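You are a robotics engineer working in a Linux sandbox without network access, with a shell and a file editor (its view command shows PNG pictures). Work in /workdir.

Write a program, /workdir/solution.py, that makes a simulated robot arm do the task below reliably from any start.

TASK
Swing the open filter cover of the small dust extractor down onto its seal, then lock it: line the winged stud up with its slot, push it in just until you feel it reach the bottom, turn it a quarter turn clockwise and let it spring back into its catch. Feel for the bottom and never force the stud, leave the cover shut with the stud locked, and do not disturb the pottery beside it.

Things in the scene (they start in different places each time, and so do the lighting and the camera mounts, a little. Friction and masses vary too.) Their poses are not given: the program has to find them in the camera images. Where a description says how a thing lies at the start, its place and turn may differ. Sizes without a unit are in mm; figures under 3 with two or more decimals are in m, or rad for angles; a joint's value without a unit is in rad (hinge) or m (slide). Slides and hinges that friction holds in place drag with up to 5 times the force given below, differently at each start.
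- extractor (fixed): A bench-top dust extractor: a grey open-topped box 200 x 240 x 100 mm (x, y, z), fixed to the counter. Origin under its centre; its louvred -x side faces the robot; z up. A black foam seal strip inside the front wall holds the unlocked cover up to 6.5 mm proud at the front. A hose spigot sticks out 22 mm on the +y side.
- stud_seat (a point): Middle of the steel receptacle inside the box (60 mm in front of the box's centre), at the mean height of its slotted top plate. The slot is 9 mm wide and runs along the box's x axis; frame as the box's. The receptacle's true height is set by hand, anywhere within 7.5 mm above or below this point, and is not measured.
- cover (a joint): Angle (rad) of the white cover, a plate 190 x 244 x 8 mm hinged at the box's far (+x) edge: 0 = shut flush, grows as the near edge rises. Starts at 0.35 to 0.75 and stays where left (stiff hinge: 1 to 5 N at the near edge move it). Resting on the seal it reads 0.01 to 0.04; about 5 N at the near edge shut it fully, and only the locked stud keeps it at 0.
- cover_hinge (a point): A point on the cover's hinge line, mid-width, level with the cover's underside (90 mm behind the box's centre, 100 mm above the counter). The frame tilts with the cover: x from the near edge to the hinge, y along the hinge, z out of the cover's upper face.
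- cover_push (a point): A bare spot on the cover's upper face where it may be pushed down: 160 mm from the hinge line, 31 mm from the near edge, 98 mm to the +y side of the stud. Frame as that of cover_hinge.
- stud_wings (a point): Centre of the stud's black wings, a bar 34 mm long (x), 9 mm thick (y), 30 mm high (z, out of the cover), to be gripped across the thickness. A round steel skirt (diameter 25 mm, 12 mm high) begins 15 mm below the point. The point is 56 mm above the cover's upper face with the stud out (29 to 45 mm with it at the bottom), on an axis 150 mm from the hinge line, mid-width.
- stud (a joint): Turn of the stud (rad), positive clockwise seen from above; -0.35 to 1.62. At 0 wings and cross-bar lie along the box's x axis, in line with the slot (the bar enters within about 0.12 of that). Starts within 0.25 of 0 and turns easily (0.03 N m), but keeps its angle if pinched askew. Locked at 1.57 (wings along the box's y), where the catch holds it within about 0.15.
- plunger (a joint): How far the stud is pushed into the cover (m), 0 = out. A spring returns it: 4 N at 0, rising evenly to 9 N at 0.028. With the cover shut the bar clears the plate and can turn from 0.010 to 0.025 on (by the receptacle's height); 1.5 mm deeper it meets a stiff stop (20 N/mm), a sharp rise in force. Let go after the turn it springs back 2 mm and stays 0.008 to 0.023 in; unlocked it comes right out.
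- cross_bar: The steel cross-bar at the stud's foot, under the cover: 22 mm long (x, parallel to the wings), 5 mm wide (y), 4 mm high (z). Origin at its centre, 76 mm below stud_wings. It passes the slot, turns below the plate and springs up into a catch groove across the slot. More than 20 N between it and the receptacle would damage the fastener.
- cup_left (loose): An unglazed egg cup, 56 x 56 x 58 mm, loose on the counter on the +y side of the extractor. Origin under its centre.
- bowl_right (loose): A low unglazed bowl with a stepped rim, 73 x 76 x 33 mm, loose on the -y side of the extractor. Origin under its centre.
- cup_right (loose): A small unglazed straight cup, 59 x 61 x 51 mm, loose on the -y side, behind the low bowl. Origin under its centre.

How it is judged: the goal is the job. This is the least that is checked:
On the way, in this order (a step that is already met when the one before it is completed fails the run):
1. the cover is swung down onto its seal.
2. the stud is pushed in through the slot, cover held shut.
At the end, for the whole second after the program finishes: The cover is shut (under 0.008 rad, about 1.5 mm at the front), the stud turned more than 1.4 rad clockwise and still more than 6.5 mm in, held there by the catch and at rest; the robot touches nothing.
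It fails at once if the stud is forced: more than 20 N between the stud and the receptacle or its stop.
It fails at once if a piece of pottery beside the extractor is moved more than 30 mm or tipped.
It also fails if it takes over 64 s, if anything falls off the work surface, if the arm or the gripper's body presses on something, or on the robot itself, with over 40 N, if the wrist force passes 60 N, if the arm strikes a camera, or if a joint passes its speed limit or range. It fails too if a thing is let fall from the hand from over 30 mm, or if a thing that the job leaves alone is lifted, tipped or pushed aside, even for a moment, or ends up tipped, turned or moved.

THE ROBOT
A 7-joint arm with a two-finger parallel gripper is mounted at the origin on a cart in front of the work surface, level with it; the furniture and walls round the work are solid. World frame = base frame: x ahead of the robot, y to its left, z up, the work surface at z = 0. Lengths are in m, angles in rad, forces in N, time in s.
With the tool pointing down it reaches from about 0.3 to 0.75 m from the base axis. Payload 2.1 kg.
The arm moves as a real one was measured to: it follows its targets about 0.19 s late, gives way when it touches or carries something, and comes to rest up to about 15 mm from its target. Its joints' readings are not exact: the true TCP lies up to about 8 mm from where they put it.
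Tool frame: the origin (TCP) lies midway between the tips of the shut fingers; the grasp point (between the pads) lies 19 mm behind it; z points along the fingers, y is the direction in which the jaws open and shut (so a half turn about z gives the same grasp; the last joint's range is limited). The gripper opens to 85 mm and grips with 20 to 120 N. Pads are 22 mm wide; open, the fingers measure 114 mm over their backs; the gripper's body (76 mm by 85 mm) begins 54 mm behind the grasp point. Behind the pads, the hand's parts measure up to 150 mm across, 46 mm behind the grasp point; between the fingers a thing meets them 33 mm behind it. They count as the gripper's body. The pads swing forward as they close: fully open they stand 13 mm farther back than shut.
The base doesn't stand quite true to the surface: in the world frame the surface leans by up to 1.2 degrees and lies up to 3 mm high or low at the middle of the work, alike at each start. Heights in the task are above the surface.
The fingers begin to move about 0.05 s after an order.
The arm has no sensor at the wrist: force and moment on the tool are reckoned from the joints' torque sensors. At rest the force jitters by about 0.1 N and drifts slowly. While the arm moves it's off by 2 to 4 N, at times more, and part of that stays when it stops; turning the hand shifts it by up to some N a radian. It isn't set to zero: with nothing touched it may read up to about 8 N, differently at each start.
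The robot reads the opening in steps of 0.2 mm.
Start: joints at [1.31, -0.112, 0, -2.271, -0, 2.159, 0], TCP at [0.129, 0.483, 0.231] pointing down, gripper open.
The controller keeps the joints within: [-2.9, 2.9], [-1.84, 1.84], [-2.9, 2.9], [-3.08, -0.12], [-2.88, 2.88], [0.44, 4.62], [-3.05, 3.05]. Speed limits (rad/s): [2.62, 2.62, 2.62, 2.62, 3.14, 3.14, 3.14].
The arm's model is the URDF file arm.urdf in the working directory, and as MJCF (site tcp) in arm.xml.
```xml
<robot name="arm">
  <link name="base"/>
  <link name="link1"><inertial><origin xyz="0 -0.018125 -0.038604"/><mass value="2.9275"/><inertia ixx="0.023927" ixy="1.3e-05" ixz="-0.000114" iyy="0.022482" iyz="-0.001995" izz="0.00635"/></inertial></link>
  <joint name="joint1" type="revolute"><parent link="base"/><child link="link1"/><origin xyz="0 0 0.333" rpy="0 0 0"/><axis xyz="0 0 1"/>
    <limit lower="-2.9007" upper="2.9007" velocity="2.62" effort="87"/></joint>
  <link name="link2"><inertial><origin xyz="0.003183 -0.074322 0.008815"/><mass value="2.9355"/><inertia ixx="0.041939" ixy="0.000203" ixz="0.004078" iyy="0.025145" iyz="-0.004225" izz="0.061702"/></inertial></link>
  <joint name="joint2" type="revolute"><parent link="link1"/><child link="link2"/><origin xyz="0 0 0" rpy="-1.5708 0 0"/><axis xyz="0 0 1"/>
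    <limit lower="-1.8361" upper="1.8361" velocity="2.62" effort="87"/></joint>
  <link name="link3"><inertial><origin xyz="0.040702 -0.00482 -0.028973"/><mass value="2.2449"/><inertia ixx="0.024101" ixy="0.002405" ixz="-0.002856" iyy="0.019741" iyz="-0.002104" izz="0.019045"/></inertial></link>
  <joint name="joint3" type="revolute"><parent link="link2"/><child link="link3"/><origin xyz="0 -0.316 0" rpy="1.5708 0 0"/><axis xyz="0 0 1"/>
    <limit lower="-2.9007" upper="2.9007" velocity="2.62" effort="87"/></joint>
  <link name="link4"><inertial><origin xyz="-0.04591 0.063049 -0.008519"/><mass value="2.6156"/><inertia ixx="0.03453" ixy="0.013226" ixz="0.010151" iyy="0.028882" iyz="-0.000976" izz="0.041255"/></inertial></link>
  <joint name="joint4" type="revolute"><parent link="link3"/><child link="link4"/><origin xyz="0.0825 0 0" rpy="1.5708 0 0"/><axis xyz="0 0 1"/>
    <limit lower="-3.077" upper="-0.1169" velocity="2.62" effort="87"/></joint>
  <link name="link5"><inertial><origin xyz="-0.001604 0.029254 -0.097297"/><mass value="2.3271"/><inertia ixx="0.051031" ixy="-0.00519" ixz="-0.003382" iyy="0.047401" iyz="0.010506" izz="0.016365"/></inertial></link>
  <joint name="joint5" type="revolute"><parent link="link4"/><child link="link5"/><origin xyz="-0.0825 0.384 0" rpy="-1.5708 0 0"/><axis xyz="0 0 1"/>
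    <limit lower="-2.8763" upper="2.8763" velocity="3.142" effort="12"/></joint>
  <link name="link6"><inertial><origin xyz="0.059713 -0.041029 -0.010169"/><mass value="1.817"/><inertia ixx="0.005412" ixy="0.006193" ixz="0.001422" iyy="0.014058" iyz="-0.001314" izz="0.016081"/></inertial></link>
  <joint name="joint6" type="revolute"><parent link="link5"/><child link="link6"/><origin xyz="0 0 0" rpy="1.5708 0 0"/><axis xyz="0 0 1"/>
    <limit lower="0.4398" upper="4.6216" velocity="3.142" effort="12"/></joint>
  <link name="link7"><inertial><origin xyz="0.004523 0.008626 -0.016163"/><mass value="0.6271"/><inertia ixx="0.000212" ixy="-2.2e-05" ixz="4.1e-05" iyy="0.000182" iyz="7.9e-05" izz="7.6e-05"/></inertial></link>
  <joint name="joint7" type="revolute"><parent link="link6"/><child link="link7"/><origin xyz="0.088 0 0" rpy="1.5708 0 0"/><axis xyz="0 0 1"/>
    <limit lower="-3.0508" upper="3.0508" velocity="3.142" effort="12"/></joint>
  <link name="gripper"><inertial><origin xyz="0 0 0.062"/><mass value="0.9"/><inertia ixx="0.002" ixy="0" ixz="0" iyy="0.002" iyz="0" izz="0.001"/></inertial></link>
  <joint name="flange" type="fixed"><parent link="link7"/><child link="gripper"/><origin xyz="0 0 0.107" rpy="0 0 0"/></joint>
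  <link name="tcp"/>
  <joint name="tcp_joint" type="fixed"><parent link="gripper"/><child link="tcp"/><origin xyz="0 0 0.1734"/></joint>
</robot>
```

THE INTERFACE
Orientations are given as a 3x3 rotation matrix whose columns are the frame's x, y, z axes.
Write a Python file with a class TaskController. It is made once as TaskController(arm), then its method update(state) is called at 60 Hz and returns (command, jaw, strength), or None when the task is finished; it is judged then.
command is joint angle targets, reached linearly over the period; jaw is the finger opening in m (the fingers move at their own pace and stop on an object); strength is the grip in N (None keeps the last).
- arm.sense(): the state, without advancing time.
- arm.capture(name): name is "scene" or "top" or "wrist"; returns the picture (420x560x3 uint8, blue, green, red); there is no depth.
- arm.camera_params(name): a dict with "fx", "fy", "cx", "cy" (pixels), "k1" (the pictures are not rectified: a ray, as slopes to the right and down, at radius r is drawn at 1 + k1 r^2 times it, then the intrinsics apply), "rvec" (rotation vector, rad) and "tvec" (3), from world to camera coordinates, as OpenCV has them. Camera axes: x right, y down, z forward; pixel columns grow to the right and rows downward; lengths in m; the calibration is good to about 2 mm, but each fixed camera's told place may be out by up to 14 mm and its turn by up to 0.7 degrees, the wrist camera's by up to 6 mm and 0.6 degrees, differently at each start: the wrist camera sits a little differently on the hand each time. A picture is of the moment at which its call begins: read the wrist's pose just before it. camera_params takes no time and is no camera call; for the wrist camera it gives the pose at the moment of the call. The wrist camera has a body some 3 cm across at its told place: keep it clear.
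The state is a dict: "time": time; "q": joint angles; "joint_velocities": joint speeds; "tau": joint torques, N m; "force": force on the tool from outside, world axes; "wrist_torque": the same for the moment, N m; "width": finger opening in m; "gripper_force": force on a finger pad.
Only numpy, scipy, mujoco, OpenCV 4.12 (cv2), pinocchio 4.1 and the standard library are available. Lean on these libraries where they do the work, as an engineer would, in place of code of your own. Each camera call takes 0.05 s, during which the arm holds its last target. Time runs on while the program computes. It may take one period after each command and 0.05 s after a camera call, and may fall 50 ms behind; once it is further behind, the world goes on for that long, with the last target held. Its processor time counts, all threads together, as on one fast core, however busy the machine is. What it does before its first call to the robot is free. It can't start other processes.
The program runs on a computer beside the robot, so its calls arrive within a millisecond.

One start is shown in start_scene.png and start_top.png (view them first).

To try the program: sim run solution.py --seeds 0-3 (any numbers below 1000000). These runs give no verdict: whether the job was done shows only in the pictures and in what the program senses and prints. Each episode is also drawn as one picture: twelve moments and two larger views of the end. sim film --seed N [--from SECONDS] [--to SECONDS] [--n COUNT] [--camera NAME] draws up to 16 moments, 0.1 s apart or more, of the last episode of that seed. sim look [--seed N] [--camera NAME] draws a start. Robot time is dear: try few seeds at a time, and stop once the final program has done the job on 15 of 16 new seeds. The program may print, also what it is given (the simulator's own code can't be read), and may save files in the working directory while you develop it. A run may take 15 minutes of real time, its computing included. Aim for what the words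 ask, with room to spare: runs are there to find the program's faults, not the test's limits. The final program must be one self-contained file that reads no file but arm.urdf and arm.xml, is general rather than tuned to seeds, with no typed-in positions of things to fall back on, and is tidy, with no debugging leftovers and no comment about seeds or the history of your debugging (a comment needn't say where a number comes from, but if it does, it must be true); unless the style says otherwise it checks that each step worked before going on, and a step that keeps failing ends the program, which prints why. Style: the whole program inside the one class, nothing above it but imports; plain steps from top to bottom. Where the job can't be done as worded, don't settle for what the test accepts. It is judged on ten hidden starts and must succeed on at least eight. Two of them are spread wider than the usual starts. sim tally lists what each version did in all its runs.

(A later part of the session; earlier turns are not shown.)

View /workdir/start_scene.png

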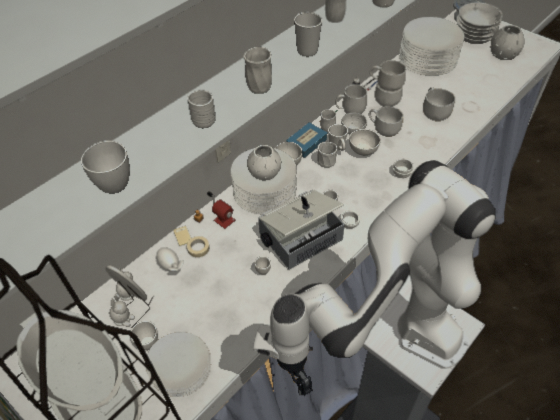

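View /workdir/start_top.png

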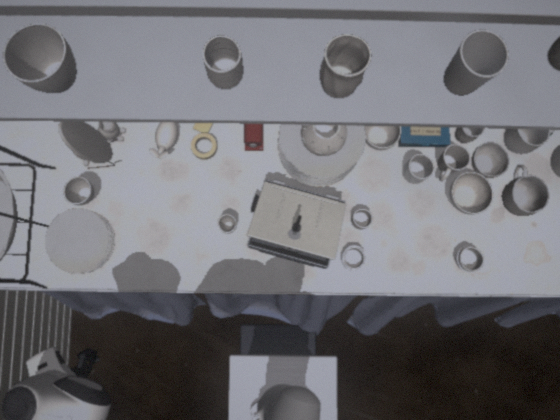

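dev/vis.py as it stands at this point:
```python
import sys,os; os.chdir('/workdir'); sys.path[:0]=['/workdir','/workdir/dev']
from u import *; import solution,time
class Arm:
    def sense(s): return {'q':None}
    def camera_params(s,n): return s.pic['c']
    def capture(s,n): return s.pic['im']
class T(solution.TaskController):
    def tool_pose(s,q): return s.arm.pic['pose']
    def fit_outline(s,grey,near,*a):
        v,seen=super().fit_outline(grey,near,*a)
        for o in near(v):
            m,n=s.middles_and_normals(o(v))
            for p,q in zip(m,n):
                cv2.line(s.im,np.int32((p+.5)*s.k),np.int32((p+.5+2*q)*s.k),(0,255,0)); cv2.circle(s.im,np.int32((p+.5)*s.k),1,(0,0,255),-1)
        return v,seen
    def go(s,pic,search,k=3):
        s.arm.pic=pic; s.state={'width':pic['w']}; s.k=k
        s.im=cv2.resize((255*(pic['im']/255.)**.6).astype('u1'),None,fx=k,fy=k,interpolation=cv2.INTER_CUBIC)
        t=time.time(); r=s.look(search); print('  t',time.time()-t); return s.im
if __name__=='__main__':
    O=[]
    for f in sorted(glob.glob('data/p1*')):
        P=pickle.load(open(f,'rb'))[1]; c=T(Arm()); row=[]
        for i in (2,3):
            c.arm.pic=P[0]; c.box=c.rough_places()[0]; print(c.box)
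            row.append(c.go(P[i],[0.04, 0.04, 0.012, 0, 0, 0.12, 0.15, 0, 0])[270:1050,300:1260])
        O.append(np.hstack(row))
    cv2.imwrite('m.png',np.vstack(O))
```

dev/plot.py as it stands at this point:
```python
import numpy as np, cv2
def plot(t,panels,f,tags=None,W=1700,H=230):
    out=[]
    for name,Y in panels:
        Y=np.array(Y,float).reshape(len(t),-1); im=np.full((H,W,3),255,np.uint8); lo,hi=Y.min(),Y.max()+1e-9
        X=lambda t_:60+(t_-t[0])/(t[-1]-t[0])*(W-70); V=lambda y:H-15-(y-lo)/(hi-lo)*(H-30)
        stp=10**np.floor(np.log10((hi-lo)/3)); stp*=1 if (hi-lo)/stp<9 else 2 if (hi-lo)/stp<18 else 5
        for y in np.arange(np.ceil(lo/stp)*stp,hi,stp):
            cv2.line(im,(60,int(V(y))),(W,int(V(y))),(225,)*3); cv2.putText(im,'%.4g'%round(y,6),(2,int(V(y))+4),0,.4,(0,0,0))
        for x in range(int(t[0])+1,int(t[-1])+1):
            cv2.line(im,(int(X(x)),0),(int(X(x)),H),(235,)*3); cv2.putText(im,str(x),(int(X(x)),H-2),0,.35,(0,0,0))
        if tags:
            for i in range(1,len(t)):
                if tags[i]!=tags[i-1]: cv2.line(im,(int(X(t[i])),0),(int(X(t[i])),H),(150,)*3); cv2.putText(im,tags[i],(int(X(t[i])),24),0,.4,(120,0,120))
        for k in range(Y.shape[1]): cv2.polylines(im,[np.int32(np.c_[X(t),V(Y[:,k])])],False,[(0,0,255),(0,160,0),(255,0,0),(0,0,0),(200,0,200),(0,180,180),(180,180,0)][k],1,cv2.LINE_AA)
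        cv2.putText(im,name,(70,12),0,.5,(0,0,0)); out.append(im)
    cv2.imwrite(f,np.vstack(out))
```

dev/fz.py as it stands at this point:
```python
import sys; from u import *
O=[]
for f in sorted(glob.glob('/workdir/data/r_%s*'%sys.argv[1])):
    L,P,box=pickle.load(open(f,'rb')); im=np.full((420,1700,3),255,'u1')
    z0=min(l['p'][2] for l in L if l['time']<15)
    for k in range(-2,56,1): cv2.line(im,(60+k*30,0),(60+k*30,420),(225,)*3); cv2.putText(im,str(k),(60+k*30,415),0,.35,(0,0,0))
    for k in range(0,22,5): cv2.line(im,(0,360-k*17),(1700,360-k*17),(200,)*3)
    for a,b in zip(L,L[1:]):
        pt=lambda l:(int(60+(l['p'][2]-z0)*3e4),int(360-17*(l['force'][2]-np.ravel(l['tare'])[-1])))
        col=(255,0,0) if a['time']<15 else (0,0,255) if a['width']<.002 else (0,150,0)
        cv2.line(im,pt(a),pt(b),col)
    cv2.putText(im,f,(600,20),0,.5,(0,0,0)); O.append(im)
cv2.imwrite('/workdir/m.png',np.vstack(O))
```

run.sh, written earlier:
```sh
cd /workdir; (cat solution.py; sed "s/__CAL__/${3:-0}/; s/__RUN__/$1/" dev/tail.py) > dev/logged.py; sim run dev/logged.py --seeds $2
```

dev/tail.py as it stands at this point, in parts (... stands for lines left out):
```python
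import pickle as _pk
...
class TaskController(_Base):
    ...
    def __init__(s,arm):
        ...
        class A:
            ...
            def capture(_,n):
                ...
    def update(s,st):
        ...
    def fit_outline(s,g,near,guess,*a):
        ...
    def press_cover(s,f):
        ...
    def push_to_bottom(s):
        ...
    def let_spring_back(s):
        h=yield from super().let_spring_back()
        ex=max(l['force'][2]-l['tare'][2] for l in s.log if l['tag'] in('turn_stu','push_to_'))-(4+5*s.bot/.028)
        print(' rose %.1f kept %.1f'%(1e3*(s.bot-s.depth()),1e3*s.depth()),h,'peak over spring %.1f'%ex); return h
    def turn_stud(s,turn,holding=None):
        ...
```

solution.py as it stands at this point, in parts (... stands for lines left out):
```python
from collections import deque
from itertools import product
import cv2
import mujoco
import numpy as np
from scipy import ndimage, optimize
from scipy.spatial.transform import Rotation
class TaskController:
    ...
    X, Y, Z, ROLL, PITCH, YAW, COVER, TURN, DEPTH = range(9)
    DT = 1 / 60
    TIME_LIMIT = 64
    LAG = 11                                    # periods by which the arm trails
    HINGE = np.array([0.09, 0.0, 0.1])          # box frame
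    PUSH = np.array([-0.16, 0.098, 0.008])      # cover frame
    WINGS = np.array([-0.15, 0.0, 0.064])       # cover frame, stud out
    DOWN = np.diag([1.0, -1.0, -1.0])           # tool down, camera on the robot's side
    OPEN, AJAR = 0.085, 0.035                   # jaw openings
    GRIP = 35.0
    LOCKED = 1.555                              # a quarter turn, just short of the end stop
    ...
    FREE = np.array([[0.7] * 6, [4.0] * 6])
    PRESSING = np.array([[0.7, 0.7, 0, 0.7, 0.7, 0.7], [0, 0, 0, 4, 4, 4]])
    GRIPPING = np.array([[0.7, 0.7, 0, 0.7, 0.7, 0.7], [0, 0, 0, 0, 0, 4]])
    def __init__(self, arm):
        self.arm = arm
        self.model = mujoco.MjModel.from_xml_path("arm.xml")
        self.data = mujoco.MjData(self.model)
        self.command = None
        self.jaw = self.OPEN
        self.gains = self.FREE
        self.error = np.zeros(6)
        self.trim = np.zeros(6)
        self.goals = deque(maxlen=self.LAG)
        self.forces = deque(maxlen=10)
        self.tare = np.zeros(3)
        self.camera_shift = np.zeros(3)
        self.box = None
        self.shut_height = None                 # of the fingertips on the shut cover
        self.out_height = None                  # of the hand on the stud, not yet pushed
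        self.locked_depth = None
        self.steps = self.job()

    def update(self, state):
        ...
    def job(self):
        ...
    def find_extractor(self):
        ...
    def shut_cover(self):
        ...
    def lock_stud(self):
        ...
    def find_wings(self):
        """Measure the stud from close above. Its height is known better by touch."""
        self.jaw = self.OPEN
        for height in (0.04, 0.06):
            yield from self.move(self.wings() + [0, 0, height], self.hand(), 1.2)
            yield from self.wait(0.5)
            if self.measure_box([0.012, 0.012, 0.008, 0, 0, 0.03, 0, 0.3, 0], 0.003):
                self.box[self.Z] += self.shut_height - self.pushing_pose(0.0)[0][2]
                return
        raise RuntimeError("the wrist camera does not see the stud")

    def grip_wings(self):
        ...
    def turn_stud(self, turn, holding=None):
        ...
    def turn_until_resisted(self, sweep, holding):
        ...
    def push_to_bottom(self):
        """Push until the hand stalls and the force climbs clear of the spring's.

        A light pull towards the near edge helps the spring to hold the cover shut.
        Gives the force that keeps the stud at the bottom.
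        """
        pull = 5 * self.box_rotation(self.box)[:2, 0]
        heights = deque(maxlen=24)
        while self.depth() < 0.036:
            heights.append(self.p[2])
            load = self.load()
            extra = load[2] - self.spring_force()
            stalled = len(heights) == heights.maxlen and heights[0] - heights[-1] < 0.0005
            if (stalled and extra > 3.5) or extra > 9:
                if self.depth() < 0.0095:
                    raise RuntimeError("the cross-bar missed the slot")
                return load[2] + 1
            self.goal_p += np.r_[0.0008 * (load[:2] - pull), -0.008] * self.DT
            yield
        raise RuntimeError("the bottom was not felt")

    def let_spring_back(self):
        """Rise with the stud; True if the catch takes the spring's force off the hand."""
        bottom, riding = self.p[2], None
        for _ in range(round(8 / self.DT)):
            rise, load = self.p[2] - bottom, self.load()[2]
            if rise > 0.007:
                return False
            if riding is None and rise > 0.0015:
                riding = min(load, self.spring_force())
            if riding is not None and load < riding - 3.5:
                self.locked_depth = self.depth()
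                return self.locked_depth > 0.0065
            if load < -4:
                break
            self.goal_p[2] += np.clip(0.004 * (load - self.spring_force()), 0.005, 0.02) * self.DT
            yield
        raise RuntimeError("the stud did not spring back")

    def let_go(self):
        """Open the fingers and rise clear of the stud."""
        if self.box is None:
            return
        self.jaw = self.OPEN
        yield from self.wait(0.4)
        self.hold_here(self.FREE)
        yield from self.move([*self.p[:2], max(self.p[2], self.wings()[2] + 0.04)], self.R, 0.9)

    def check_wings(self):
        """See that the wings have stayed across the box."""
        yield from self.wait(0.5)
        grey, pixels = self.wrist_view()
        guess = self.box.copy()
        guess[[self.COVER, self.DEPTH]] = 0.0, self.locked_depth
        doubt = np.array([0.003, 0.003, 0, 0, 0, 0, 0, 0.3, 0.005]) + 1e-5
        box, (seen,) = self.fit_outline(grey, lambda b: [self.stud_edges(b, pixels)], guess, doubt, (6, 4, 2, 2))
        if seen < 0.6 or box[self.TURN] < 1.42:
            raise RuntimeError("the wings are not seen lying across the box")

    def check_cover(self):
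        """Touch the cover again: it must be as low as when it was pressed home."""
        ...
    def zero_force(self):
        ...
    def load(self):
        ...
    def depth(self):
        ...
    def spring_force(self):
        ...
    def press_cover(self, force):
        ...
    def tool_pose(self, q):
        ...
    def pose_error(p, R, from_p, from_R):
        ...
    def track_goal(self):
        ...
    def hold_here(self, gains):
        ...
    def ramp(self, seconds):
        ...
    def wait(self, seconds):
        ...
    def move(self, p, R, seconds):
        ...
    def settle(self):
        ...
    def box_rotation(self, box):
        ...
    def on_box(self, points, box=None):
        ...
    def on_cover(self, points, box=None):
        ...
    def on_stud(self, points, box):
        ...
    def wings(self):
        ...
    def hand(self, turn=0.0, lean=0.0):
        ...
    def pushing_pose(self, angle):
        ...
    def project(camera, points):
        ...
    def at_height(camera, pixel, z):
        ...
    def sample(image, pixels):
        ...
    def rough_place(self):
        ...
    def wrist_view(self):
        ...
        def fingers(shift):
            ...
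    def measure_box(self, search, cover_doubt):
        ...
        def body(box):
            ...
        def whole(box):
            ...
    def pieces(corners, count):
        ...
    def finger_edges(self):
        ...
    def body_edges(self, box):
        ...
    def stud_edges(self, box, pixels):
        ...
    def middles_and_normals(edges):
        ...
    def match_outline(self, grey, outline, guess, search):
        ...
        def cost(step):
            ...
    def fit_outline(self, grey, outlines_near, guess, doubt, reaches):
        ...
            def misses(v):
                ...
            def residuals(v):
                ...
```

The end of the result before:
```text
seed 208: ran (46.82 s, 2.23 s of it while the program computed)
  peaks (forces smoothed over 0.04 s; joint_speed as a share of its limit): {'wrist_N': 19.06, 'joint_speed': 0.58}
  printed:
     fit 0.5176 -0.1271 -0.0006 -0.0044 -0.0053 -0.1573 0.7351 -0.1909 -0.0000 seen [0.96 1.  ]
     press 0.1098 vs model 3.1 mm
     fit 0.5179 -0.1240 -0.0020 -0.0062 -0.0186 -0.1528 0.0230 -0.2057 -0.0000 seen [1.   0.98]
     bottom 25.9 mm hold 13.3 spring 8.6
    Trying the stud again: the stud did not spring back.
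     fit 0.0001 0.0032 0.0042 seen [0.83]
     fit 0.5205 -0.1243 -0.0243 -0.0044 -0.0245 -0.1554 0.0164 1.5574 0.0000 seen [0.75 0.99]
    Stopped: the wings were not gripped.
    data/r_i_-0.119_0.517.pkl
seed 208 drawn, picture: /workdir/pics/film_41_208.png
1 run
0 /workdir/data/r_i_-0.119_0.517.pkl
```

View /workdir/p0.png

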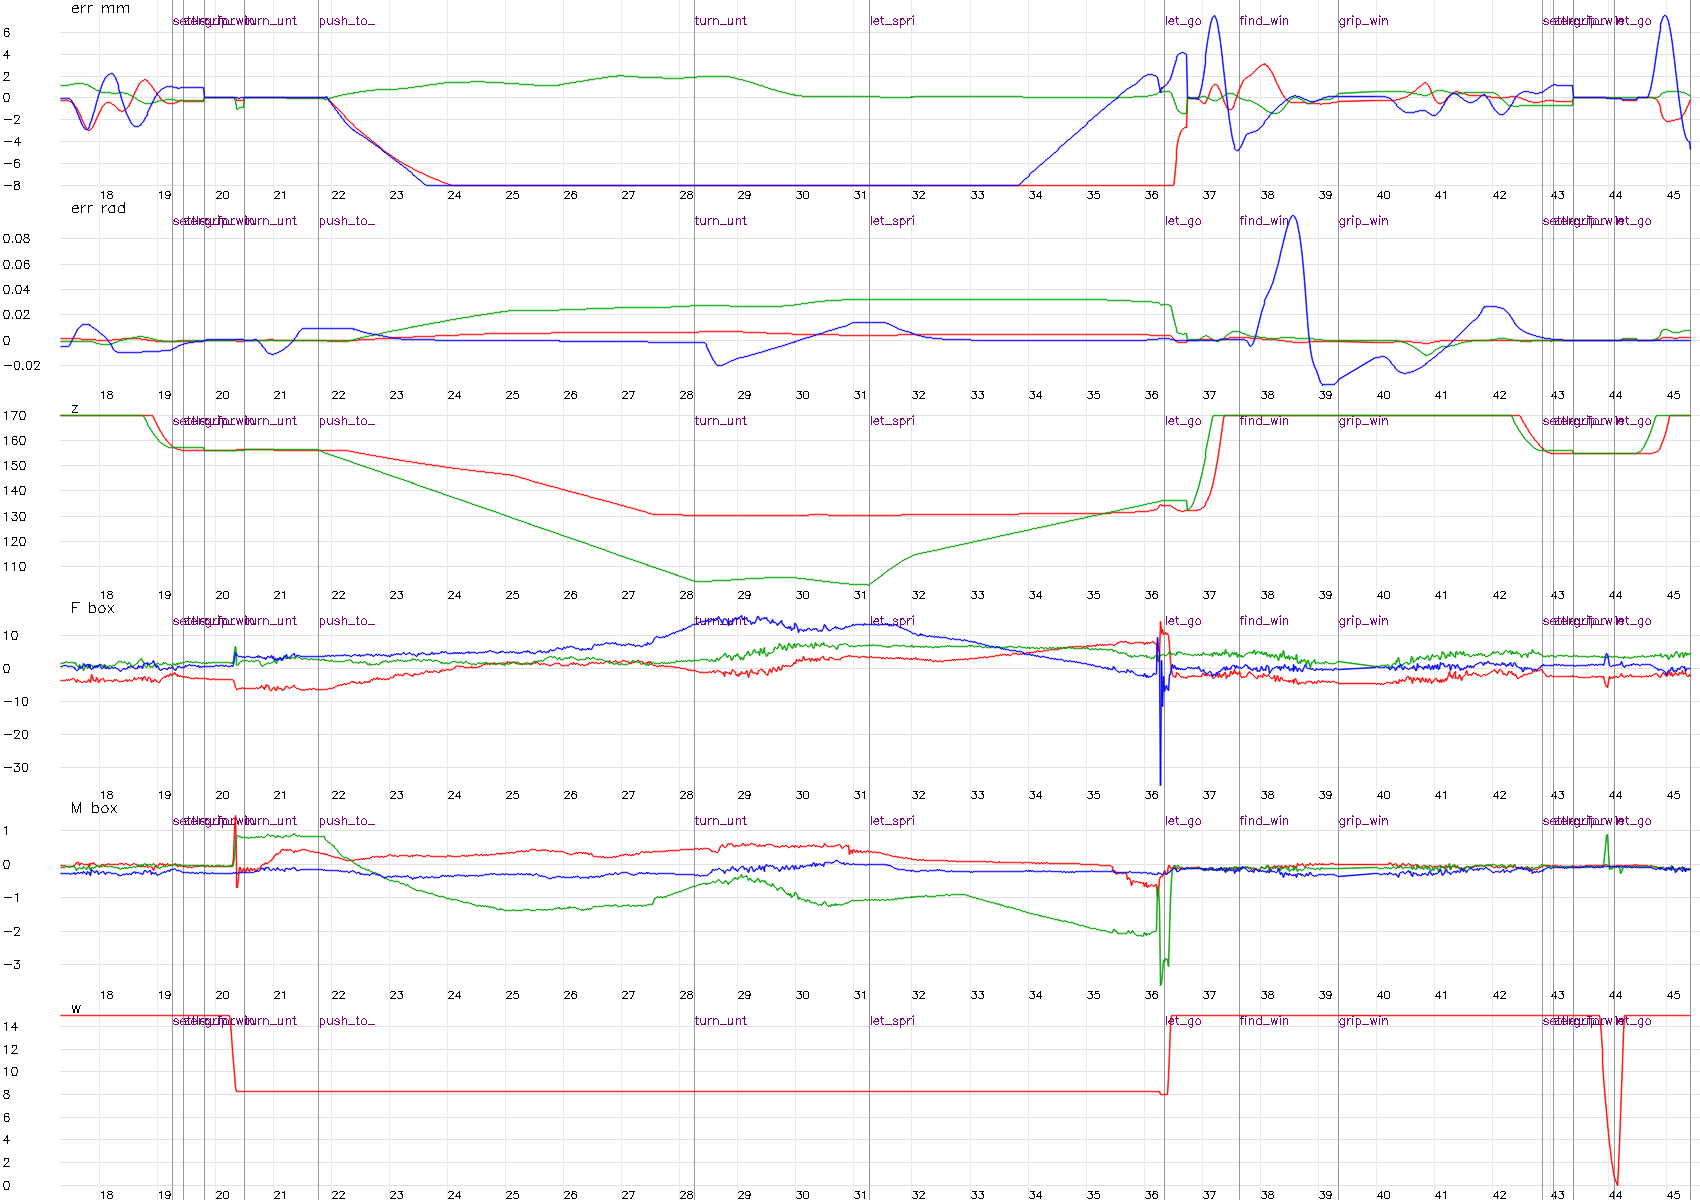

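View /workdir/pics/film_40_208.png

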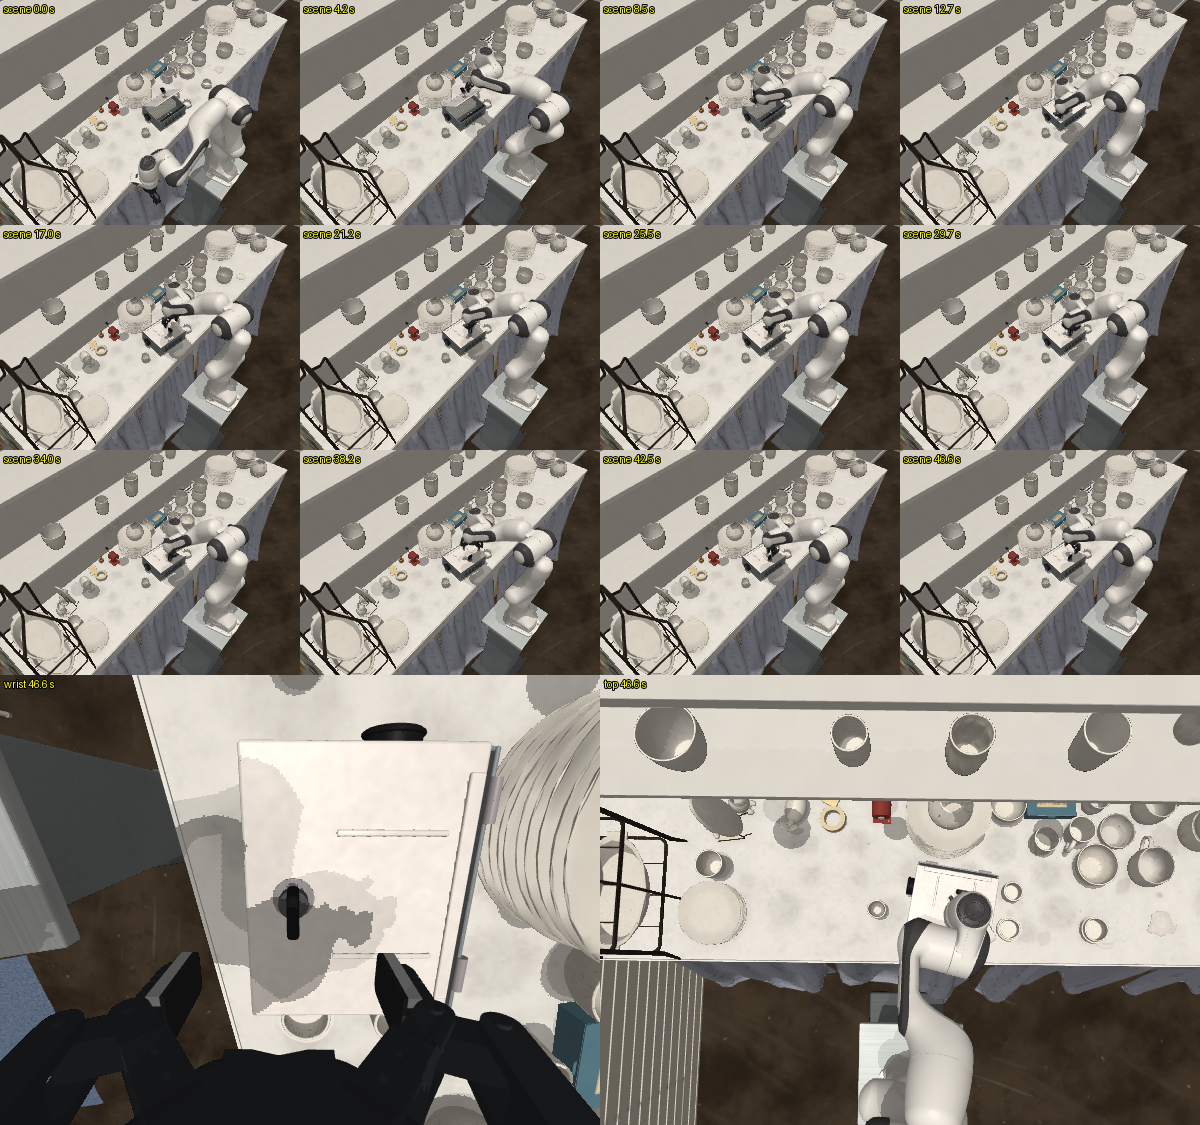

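```bash
cd /workdir; cat > dev/rise.py <<'E'
from vis import *; from plot import plot
from scipy.spatial.transform import Rotation as Rot
for f in sorted(sum([glob.glob('data/r_%s*'%k) for k in sys.argv[1]],[])):
    L,P,box=pickle.load(open(f,'rb')); I=[i for i,l in enumerate(L) if l['tag']=='let_spri']
    if not I: continue
    Rb=Rot.from_euler('z',box[5]).as_matrix(); l0=L[I[0]]; free=np.mean([np.r_[l['force']@Rb,l['wrist_torque']@Rb] for l in L[I[-1]+15:I[-1]+24]],0)
    W=lambda l:np.r_[l['force']@Rb,l['wrist_torque']@Rb]-free
    ig=[i for i,l in enumerate(L) if l['tag']=='push_to_'][0]
    print(f,'pitch',Rot.from_matrix(l0['R']@L[ig]['R'].T).as_rotvec()[1].round(3)if 0 else l0['e'][3:5].round(3),'W start',W(l0).round(1),'end',W(L[I[-1]-12]).round(1),'min Fz',min(W(l)[2] for l in L[I[0]:I[-1]+20]).round(1))
    if f[7]=='i':
        for i in list(range(I[0],I[-1]-14,12))+list(range(I[-1]-14,I[-1]+14)):
            l=L[i]; print('%.2f'%l['time'],(1e3*(l['p']-l0['p'])@Rb).round(2),(Rot.from_matrix(l['R']@l0['R'].T).as_rotvec()@Rb).round(4),W(l).round(1),round(l['gripper_force'],1),l['width'])
E
cd dev; python3 rise.py bcdghi
```

```text
data/r_b_+0.148_0.466.pkl pitch [-0.01   0.006] W start [ 1.5  0.8 -2.6 -0.3 -0.3 -0.1] end [ 1.4  0.9 -1.7 -0.2 -0.2 -0.1] min Fz -2.6
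data/r_b_-0.020_0.557.pkl pitch [-0.002  0.011] W start [ 2.5  2.   2.1  0.6 -0.4 -0.1] end [ 2.4  2.1  0.9  0.6 -0.4 -0.1] min Fz -2.6
data/r_c_+0.148_0.466.pkl pitch [-0.014  0.02 ] W start [ 5.8 -2.  10.1 -0.9 -1.2  0. ] end [ 6.2  0.6  1.4 -0.8 -1.6 -0. ] min Fz -3.1
data/r_c_+0.178_0.509.pkl pitch [-0.004  0.015] W start [-4.1 -1.6 16.7 -0.9  1.1  0. ] end [ 1.6  0.3  1.1  0.2 -0.3 -0.2] min Fz -5.1
data/r_c_-0.020_0.557.pkl pitch [-0.002  0.017] W start [ 1.6  2.4 13.   0.3 -0.1  0.3] end [ 3.4 -0.6  3.6 -0.  -0.2 -0.2] min Fz -3.1
data/r_d_-0.016_0.495.pkl pitch [0.002 0.025] W start [ 2.8 -0.6 13.6 -0.3 -0.5  0.1] end [ 5.3  0.4  3.1 -0.3 -1.   0. ] min Fz -5.6
data/r_d_-0.108_0.569.pkl pitch [0.001 0.025] W start [ 3.3  3.2 13.8  0.7 -0.8  0. ] end [ 4.9  0.9  3.8  0.3 -1.1 -0.1] min Fz -2.7
data/r_d_-0.140_0.476.pkl pitch [0.005 0.021] W start [ 3.1  2.2 11.6  0.6 -0.4  0.1] end [ 4.7  0.2  2.8  0.2 -0.9  0. ] min Fz -4.3
data/r_g_+0.003_0.523.pkl pitch [-0.004  0.022] W start [ 2.1  0.6 10.3 -0.1 -0.4  0.1] end [ 4.3 -1.   1.  -0.5 -0.9 -0.1] min Fz -5.2
data/r_g_+0.099_0.481.pkl pitch [-0.002  0.023] W start [ 2.1 -2.  13.9 -0.6 -0.2  0. ] end [ 6.5 -1.8  1.1 -0.3 -1.3 -0.1] min Fz -6.3
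data/r_g_-0.037_0.566.pkl pitch [0.003 0.021] W start [ 1.5 -1.2 12.6 -0.6 -0.3 -0.2] end [ 1.7 -3.2  1.  -0.4 -0.5 -0.4] min Fz -1.6
data/r_h_+0.097_0.533.pkl pitch [-0.005  0.028] W start [ 5.7  1.3 12.4  0.3 -0.6  0.5] end [ 8.3  1.5  2.   0.6 -1.4  0.3] min Fz -6.1
data/r_h_+0.160_0.441.pkl pitch [-0.007  0.023] W start [ 1.4  2.1 11.3  0.3 -0.5  0.3] end [ 4.4  1.3  2.5  0.1 -1.  -0. ] min Fz -6.0
data/r_h_-0.037_0.566.pkl pitch [-0.    0.02] W start [-1.7 -4.2 12.6 -0.7  0.4  0. ] end [ 2.8 -4.   1.5 -1.  -0.7 -0.3] min Fz -6.0
data/r_h_-0.114_0.504.pkl pitch [0.005 0.026] W start [ 4.1  2.2 12.1  0.7 -0.8  0. ] end [ 6.9  1.1  3.   0.1 -1.2 -0.2] min Fz -6.7
data/r_i_-0.119_0.517.pkl pitch [0.004 0.032] W start [ 5.8  2.5 13.6  0.5 -1.   0.1] end [10.3 -1.5 -2.4 -0.5 -1.9 -0.1] min Fz -35.3
31.27 [0. 0. 0.] [0. 0. 0.] [ 5.8  2.5 13.6  0.5 -1.   0.1] 40.3 0.008208
31.47 [ 0.    0.01 -0.  ] [-0.  0.  0.] [ 5.4  2.2 13.6  0.5 -1.   0.2] 40.3 0.008208
31.67 [ 0.    0.02 -0.  ] [-0.0001  0.      0.0025] [ 5.5  2.3 13.2  0.4 -1.   0.1] 40.3 0.008208
31.87 [0.03 0.02 0.07] [-0.0004 -0.0001  0.0064] [ 5.2  2.3 12.1  0.3 -0.9 -0. ] 40.2 0.008208
32.07 [0.07 0.01 0.15] [-0.0005 -0.0003  0.0093] [ 5.6  2.1 10.8  0.3 -0.9 -0. ] 40.1 0.008208
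32.27 [0.08 0.01 0.19] [-0.0007 -0.0003  0.0116] [ 5.   2.1  9.9  0.2 -0.9 -0. ] 40.0 0.008208
32.47 [0.1  0.01 0.22] [-0.0007 -0.0004  0.0127] [ 4.8  1.7  9.7  0.2 -0.8 -0. ] 39.9 0.008208
32.67 [0.11 0.01 0.26] [-0.0008 -0.0005  0.0133] [ 4.9  2.1  9.1  0.2 -0.8 -0. ] 39.9 0.008208
32.87 [0.12 0.01 0.29] [-0.0008 -0.0005  0.0135] [ 5.1  2.1  8.8  0.2 -0.8 -0.1] 39.8 0.008208
33.07 [0.11 0.01 0.32] [-0.0008 -0.0005  0.0137] [ 5.4  2.   8.2  0.2 -0.9 -0.1] 39.7 0.008208
33.27 [0.1  0.01 0.35] [-0.0008 -0.0005  0.0138] [ 5.7  2.   7.3  0.2 -1.  -0.1] 39.6 0.008208
33.47 [0.09 0.01 0.38] [-0.0008 -0.0005  0.0139] [ 6.3  2.1  6.5  0.2 -1.1 -0.1] 39.4 0.008208
33.67 [0.07 0.01 0.41] [-0.0008 -0.0005  0.0139] [ 6.6  1.9  6.   0.2 -1.2 -0.1] 39.3 0.008208
33.87 [0.06 0.01 0.44] [-0.0008 -0.0004  0.0139] [ 6.8  1.9  5.2  0.2 -1.3 -0.1] 39.2 0.008208
34.07 [0.04 0.01 0.48] [-0.0008 -0.0004  0.0139] [ 7.3  1.7  4.2  0.2 -1.4 -0. ] 39.1 0.008208
34.27 [0.03 0.02 0.52] [-0.0008 -0.0004  0.0139] [ 7.8  1.5  3.7  0.2 -1.5 -0. ] 38.9 0.008208
34.47 [0.02 0.02 0.57] [-0.0008 -0.0004  0.0139] [ 8.   1.5  3.2  0.2 -1.5 -0. ] 38.8 0.008208
34.67 [0.   0.02 0.62] [-0.0008 -0.0003  0.0139] [ 8.8  1.6  2.6  0.1 -1.6 -0.1] 38.7 0.008208
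34.87 [-0.01  0.02  0.67] [-0.0008 -0.0003  0.0139] [ 9.1  1.4  2.   0.1 -1.7 -0.1] 38.6 0.008208
35.07 [-0.03  0.02  0.72] [-0.0008 -0.0003  0.0139] [ 9.2  1.3  1.4  0.1 -1.8 -0. ] 38.4 0.008208
35.27 [-0.04  0.02  0.78] [-0.0008 -0.0001  0.0139] [ 9.5  1.   0.5  0.1 -1.9 -0.1] 38.2 0.008208
35.47 [-0.04  0.02  0.85] [-0.0007  0.0002  0.0139] [ 9.4  0.5  0.8 -0.1 -1.9 -0.1] 38.1 0.008208
35.67 [-0.06  0.02  0.99] [-0.0007  0.0005  0.0139] [10.5  0.  -0.8 -0.1 -2.  -0.1] 37.8 0.008208
35.87 [-0.08 -0.02  1.25] [-0.0007  0.0012  0.0138] [10.3 -1.  -1.7 -0.4 -2.  -0.1] 37.4 0.008208
36.07 [-0.09 -0.08  1.49] [-0.0006  0.0015  0.0137] [ 9.9 -1.2 -2.1 -0.6 -2.  -0.1] 37.4 0.008208
36.10 [-0.1  -0.13  1.64] [-0.0006  0.0016  0.0135] [10.  -1.4 -2.1 -0.5 -2.  -0.1] 37.3 0.008208
36.12 [-0.11 -0.16  1.72] [-0.0006  0.0016  0.0135] [10.4 -1.5 -2.2 -0.5 -2.  -0.1] 37.2 0.008208
36.13 [-0.12 -0.18  1.82] [-0.0006  0.0017  0.0134] [10.3 -1.5 -2.4 -0.5 -1.9 -0.1] 37.1 0.008208
36.15 [-0.13 -0.2   1.91] [-0.0006  0.0017  0.0134] [10.4 -1.4 -2.  -0.5 -1.9 -0.1] 37.1 0.008208
36.17 [-0.15 -0.22  2.01] [-0.0006  0.0017  0.0134] [10.4 -1.5 -1.5 -0.5 -1.9 -0.1] 37.1 0.008208
36.18 [-0.16 -0.24  2.12] [-0.0006  0.0018  0.0133] [10.  -0.9 -1.2 -0.5 -1.9 -0.1] 37.0 0.008208
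36.20 [-0.17 -0.26  2.23] [-0.0006  0.0018  0.0133] [10.  -0.6 -1.5 -0.5 -1.9 -0.1] 36.9 0.008208
36.22 [-0.19 -0.29  2.35] [-0.0006  0.0018  0.0132] [ 9.9 -1.  -1.4 -0.5 -1.9 -0.1] 36.8 0.008208
36.23 [-0.28 -0.34  2.57] [-0.0006  0.002   0.0131] [ 4.4 -2.2  9.7 -0.8 -0.6 -0.1] 39.7 0.008208
36.25 [-0.41 -0.45  3.07] [-0.0005  0.0024  0.0128] [ 4.6 -2.   5.9 -0.7 -0.6 -0.1] 37.1 0.008208
36.27 [-0.65 -0.58  3.69] [-0.0005  0.003   0.0125] [ 6.5 -0.8  5.2 -0.3 -1.2 -0.1] 37.0 0.008208
36.28 [-0.96 -0.65  4.16] [-0.0004  0.0037  0.0124] [ 16.5  -0.6 -35.3  -0.3  -3.5  -0.1] 36.6 0.007991999999999999
36.30 [-1.36 -0.64  3.84] [-0.0003  0.0045  0.0124] [13.  -0.6  2.7 -0.2 -3.5 -0.1] 43.9 0.007991999999999999
36.32 [-1.12 -0.66  3.97] [-0.0004  0.0038  0.0124] [ 14.3  -0.3 -11.4  -0.2  -3.1  -0.1] 41.1 0.007991999999999999
36.33 [-1.12 -0.66  3.92] [-0.0004  0.0039  0.0124] [12.7 -0.5 -2.2 -0.2 -2.8 -0.1] 42.7 0.007991999999999999
36.35 [-1.06 -0.66  3.97] [-0.0004  0.0038  0.0124] [12.9 -0.6 -6.7 -0.1 -2.8 -0.1] 41.9 0.007991999999999999
36.37 [-1.07 -0.66  3.96] [-0.0004  0.0038  0.0125] [13.3 -0.7 -5.5 -0.1 -2.7 -0.1] 42.1 0.007991999999999999
36.38 [-1.06 -0.66  3.96] [-0.0004  0.0038  0.0125] [12.7 -0.6 -4.9 -0.2 -2.7 -0.1] 42.2 0.007991999999999999
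36.40 [-1.06 -0.66  3.97] [-0.0004  0.0038  0.0125] [13.  -0.5 -6.1 -0.1 -2.7 -0.1] 42.1 0.007991999999999999
36.42 [-1.11 -0.66  3.88] [-0.0004  0.004   0.0126] [12.4 -0.2 -6.4  0.1 -2.9 -0.1] 6.2 0.009504
36.43 [-1.11 -0.66  3.81] [-0.0004  0.0041  0.0128] [ 9.3  0.6 -1.8  0.1 -1.9 -0.1] 3.6 0.011663999999999999
36.45 [-1.31 -0.64  3.76] [-0.0004  0.0048  0.013 ] [ 4.4  0.2 -1.7  0.  -1.  -0. ] 1.6 0.014039999999999999
36.47 [-1.94 -0.59  3.59] [-0.0002  0.007   0.0132] [ 2.1 -0.5  0.8  0.  -0.4 -0. ] 0.5 0.016416
36.48 [-2.88 -0.53  3.36] [0.0001 0.0102 0.0134] [ 0.6 -0.4  1.5  0.  -0.  -0. ] 0.0 0.018792
36.50 [-3.98 -0.44  3.07] [0.0004 0.0138 0.0137] [-0.1 -0.2  0.3  0.  -0.   0. ] 0.0 0.021384
36.52 [-5.08 -0.36  2.78] [0.0006 0.0173 0.0139] [-0.2 -0.5  1.1  0.1  0.1  0. ] 0.0 0.02376
36.53 [-6.11 -0.28  2.51] [0.0009 0.0203 0.014 ] [-0.5 -0.7  0.5  0.   0.   0. ] 0.0 0.026352
36.55 [-7.02 -0.21  2.27] [0.0011 0.0228 0.0142] [ 0.7 -0.4 -0.2 -0.   0.  -0. ] 0.0 0.028943999999999998
```

```bash
cd /workdir; python3 - <<'E'
s=open('solution.py').read()
a=s.index("    def let_spring_back"); b=s.index("    def let_go")
s=s[:a]+'''    def let_spring_back(self):
        """Rise with the stud until the hand is unloaded; False if the stud comes out.

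        A side load can bind the stud, so the pull is taken off; nor is it ever lifted.
        """
        bottom, unloaded = self.p[2], -1.0
        for _ in range(round(8 / self.DT)):
            rise, load = self.p[2] - bottom, self.load()[2]
            if rise > 0.007:
                return False
            if 0.0015 < rise < 0.002:           # riding on the spring, short of the catch
                unloaded = max(-1.0, min(load, self.spring_force()) - 3.5)
            if load < unloaded:
                break
            self.goal_p[:2] += 2.5 * (self.p[:2] - self.goal_p[:2]) * self.DT
            self.goal_p[2] += np.clip(0.004 * (load - self.spring_force()), 0.005, 0.02) * self.DT
            yield
        self.locked_depth = self.out_height - bottom - 0.004
        return True

'''+s[b:]
s=s.replace("pull = 5 *","pull = 4 *")
s=s.replace("""                self.box[self.Z] += self.shut_height - self.pushing_pose(0.0)[0][2]
""","""                self.height_error = self.pushing_pose(0.0)[0][2] - self.shut_height
                self.box[self.Z] -= self.height_error
""").replace("        self.locked_depth = None\n","        self.height_error = None                # of sight against touch\n        self.locked_depth = None\n")
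s=s.replace("""0.0, self.locked_depth
""","""0.0, self.locked_depth
        guess[self.Z] += self.height_error
""").replace("""            raise RuntimeError("the wings are not seen lying across the box")
""","""            raise RuntimeError("the wings are not seen lying across the box")
        if box[self.DEPTH] < 0.002:
            raise RuntimeError("the stud has come out again")
""").replace("See that the wings have stayed across the box.","See that the wings have stayed across the box, and down.")
open('solution.py','w').write(s)
t=open('dev/tail.py').read().replace("('turn_stu',","('turn_unt',"); open('dev/tail.py','w').write(t)
E
bash dev/run.sh j 208; bash dev/run.sh j 102-105; cd dev; python3 rise.py j; python3 fz.py j
```

View /workdir/m.png

```text
seed 208: ran (45.83 s, 1.74 s of it while the program computed)
  peaks (forces smoothed over 0.04 s; joint_speed as a share of its limit): {'wrist_N': 19.06, 'joint_speed': 0.41}
  printed:
     fit 0.5176 -0.1271 -0.0006 -0.0044 -0.0053 -0.1573 0.7351 -0.1909 -0.0000 seen [0.96 1.  ]
     press 0.1098 vs model 3.1 mm
     fit 0.5179 -0.1240 -0.0020 -0.0062 -0.0186 -0.1528 0.0230 -0.2057 -0.0000 seen [1.   0.98]
     bottom 25.9 mm hold 13.2 spring 8.6
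     rose 4.2 kept 21.6 True peak over spring 7.0
     fit -0.0061 0.0061 -0.0059 seen [0.64]
     fit 0.5210 -0.1235 -0.0020 -0.0062 -0.0186 -0.1528 -0.0000 1.5555 0.0185 seen [0.96]
     press 0.1100 vs model 0.2 mm
    Done: the cover is shut and the stud is locked.
    data/r_j_-0.119_0.517.pkl
seed 208 drawn, picture: /workdir/pics/film_42_208.png
1 run
seed 102: ran (41.73 s, 1.59 s of it while the program computed)
  peaks (forces smoothed over 0.04 s; joint_speed as a share of its limit): {'wrist_N': 18.6, 'joint_speed': 0.42}
  printed:
     fit 0.4769 0.0874 0.0013 0.0013 -0.0145 -0.1351 0.6276 0.0047 0.0000 seen [0.98 0.98]
     press 0.1120 vs model 3.6 mm
     fit 0.4736 0.0906 -0.0013 -0.0005 -0.0255 -0.1280 0.0232 -0.0158 0.0000 seen [0.91 1.  ]
     bottom 13.7 mm hold 11.0 spring 6.5
     rose 4.1 kept 9.6 True peak over spring 6.6
     fit -0.0002 -0.0002 -0.0042 seen [0.89]
     fit 0.4761 0.0900 -0.0013 -0.0005 -0.0255 -0.1280 0.0000 1.5493 0.0072 seen [1.]
     press 0.1123 vs model 0.3 mm
    Done: the cover is shut and the stud is locked.
    data/r_j_+0.099_0.481.pkl
seed 103: ran (45.33 s, 1.74 s of it while the program computed)
  peaks (forces smoothed over 0.04 s; joint_speed as a share of its limit): {'wrist_N': 21.59, 'joint_speed': 0.42}
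  printed:
     fit 0.5006 -0.1466 -0.0006 -0.0088 -0.0136 0.0065 0.6989 -0.1866 0.0000 seen [0.91 1.  ]
     press 0.1090 vs model 3.4 mm
     fit 0.5003 -0.1427 -0.0018 -0.0096 -0.0242 0.0146 0.0226 -0.1857 0.0000 seen [1.   0.98]
     bottom 23.0 mm hold 12.6 spring 8.1
     rose 4.3 kept 18.6 True peak over spring 7.7
     fit -0.0085 0.0050 -0.0052 seen [0.75]
     fit 0.5011 -0.1383 -0.0018 -0.0096 -0.0242 0.0146 0.0000 1.5419 0.0102 seen [1.]
     press 0.1092 vs model 0.2 mm
    Done: the cover is shut and the stud is locked.
    data/r_j_-0.114_0.504.pkl
seed 104: ran (42.78 s, 1.68 s of it while the program computed)
  peaks (forces smoothed over 0.04 s; joint_speed as a share of its limit): {'wrist_N': 20.55, 'joint_speed': 0.42}
  printed:
     fit 0.4626 0.1523 0.0018 0.0017 -0.0199 0.0386 0.5077 0.1173 -0.0000 seen [0.92 0.98]
     press 0.1124 vs model 3.9 mm
     fit 0.4590 0.1550 0.0016 0.0013 -0.0290 0.0482 0.0232 0.1208 -0.0000 seen [0.93 1.  ]
     bottom 16.5 mm hold 11.5 spring 7.0
     rose 4.0 kept 12.5 True peak over spring 6.0
     fit 0.4621 0.1554 0.0016 0.0013 -0.0290 0.0482 0.0000 1.5440 0.0110 seen [0.97]
     press 0.1126 vs model 0.2 mm
    Done: the cover is shut and the stud is locked.
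    data/r_j_+0.160_0.441.pkl
seed 105: ran (42.69 s, 1.56 s of it while the program computed)
  peaks (forces smoothed over 0.04 s; joint_speed as a share of its limit): {'wrist_N': 18.92, 'joint_speed': 0.43}
  printed:
     fit -0.0007 0.0060 0.0023 seen [0.83]
     fit 0.5285 0.0738 0.0039 -0.0015 -0.0137 -0.2556 0.5056 -0.1584 -0.0000 seen [0.99 1.  ]
     press 0.1129 vs model 2.1 mm
     fit -0.0009 0.0060 0.0022 seen [0.89]
     fit 0.5253 0.0773 0.0011 -0.0042 -0.0242 -0.2504 0.0235 -0.1380 -0.0000 seen [0.95 0.98]
     bottom 15.1 mm hold 11.3 spring 6.7
     rose 4.2 kept 10.8 True peak over spring 6.8
     fit -0.0008 0.0060 0.0021 seen [0.83]
     fit 0.5272 0.0775 0.0011 -0.0042 -0.0242 -0.2504 0.0000 1.5367 0.0084 seen [1.]
     press 0.1131 vs model 0.2 mm
    Done: the cover is shut and the stud is locked.
    data/r_j_+0.097_0.533.pkl
seed 102 drawn, picture: /workdir/pics/film_46_102.png
seed 103 drawn, picture: /workdir/pics/film_46_103.png
seed 104 drawn, picture: /workdir/pics/film_46_104.png
seed 105 drawn, picture: /workdir/pics/film_46_105.png
4 run
data/r_j_+0.097_0.533.pkl pitch [-0.004  0.024] W start [ 2.7  1.3 11.9  0.4 -0.5  0.2] end [-0.8 -0.1  0.9  0.1  0.4 -0.1] min Fz -2.6
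data/r_j_+0.099_0.481.pkl pitch [-0.003  0.019] W start [ 1.5  1.  13.3 -0.2  0.1  0.1] end [ 0.2  0.5  2.5  0.   0.6 -0. ] min Fz -2.3
data/r_j_+0.160_0.441.pkl pitch [-0.006  0.02 ] W start [ 1.8  2.3 11.8  0.2 -0.2  0.1] end [-0.1  0.7  2.8  0.   0.5 -0.2] min Fz -1.1
data/r_j_-0.114_0.504.pkl pitch [0.004 0.025] W start [ 3.2  1.7 13.1  0.5 -0.5  0.1] end [-1.9 -2.6  5.  -0.9  1.1 -0. ] min Fz -3.6
data/r_j_-0.119_0.517.pkl pitch [0.003 0.029] W start [ 4.3  2.6 13.5  0.6 -0.7  0.2] end [-0.  -2.8  3.7 -0.8  0.7 -0.1] min Fz -3.3
```

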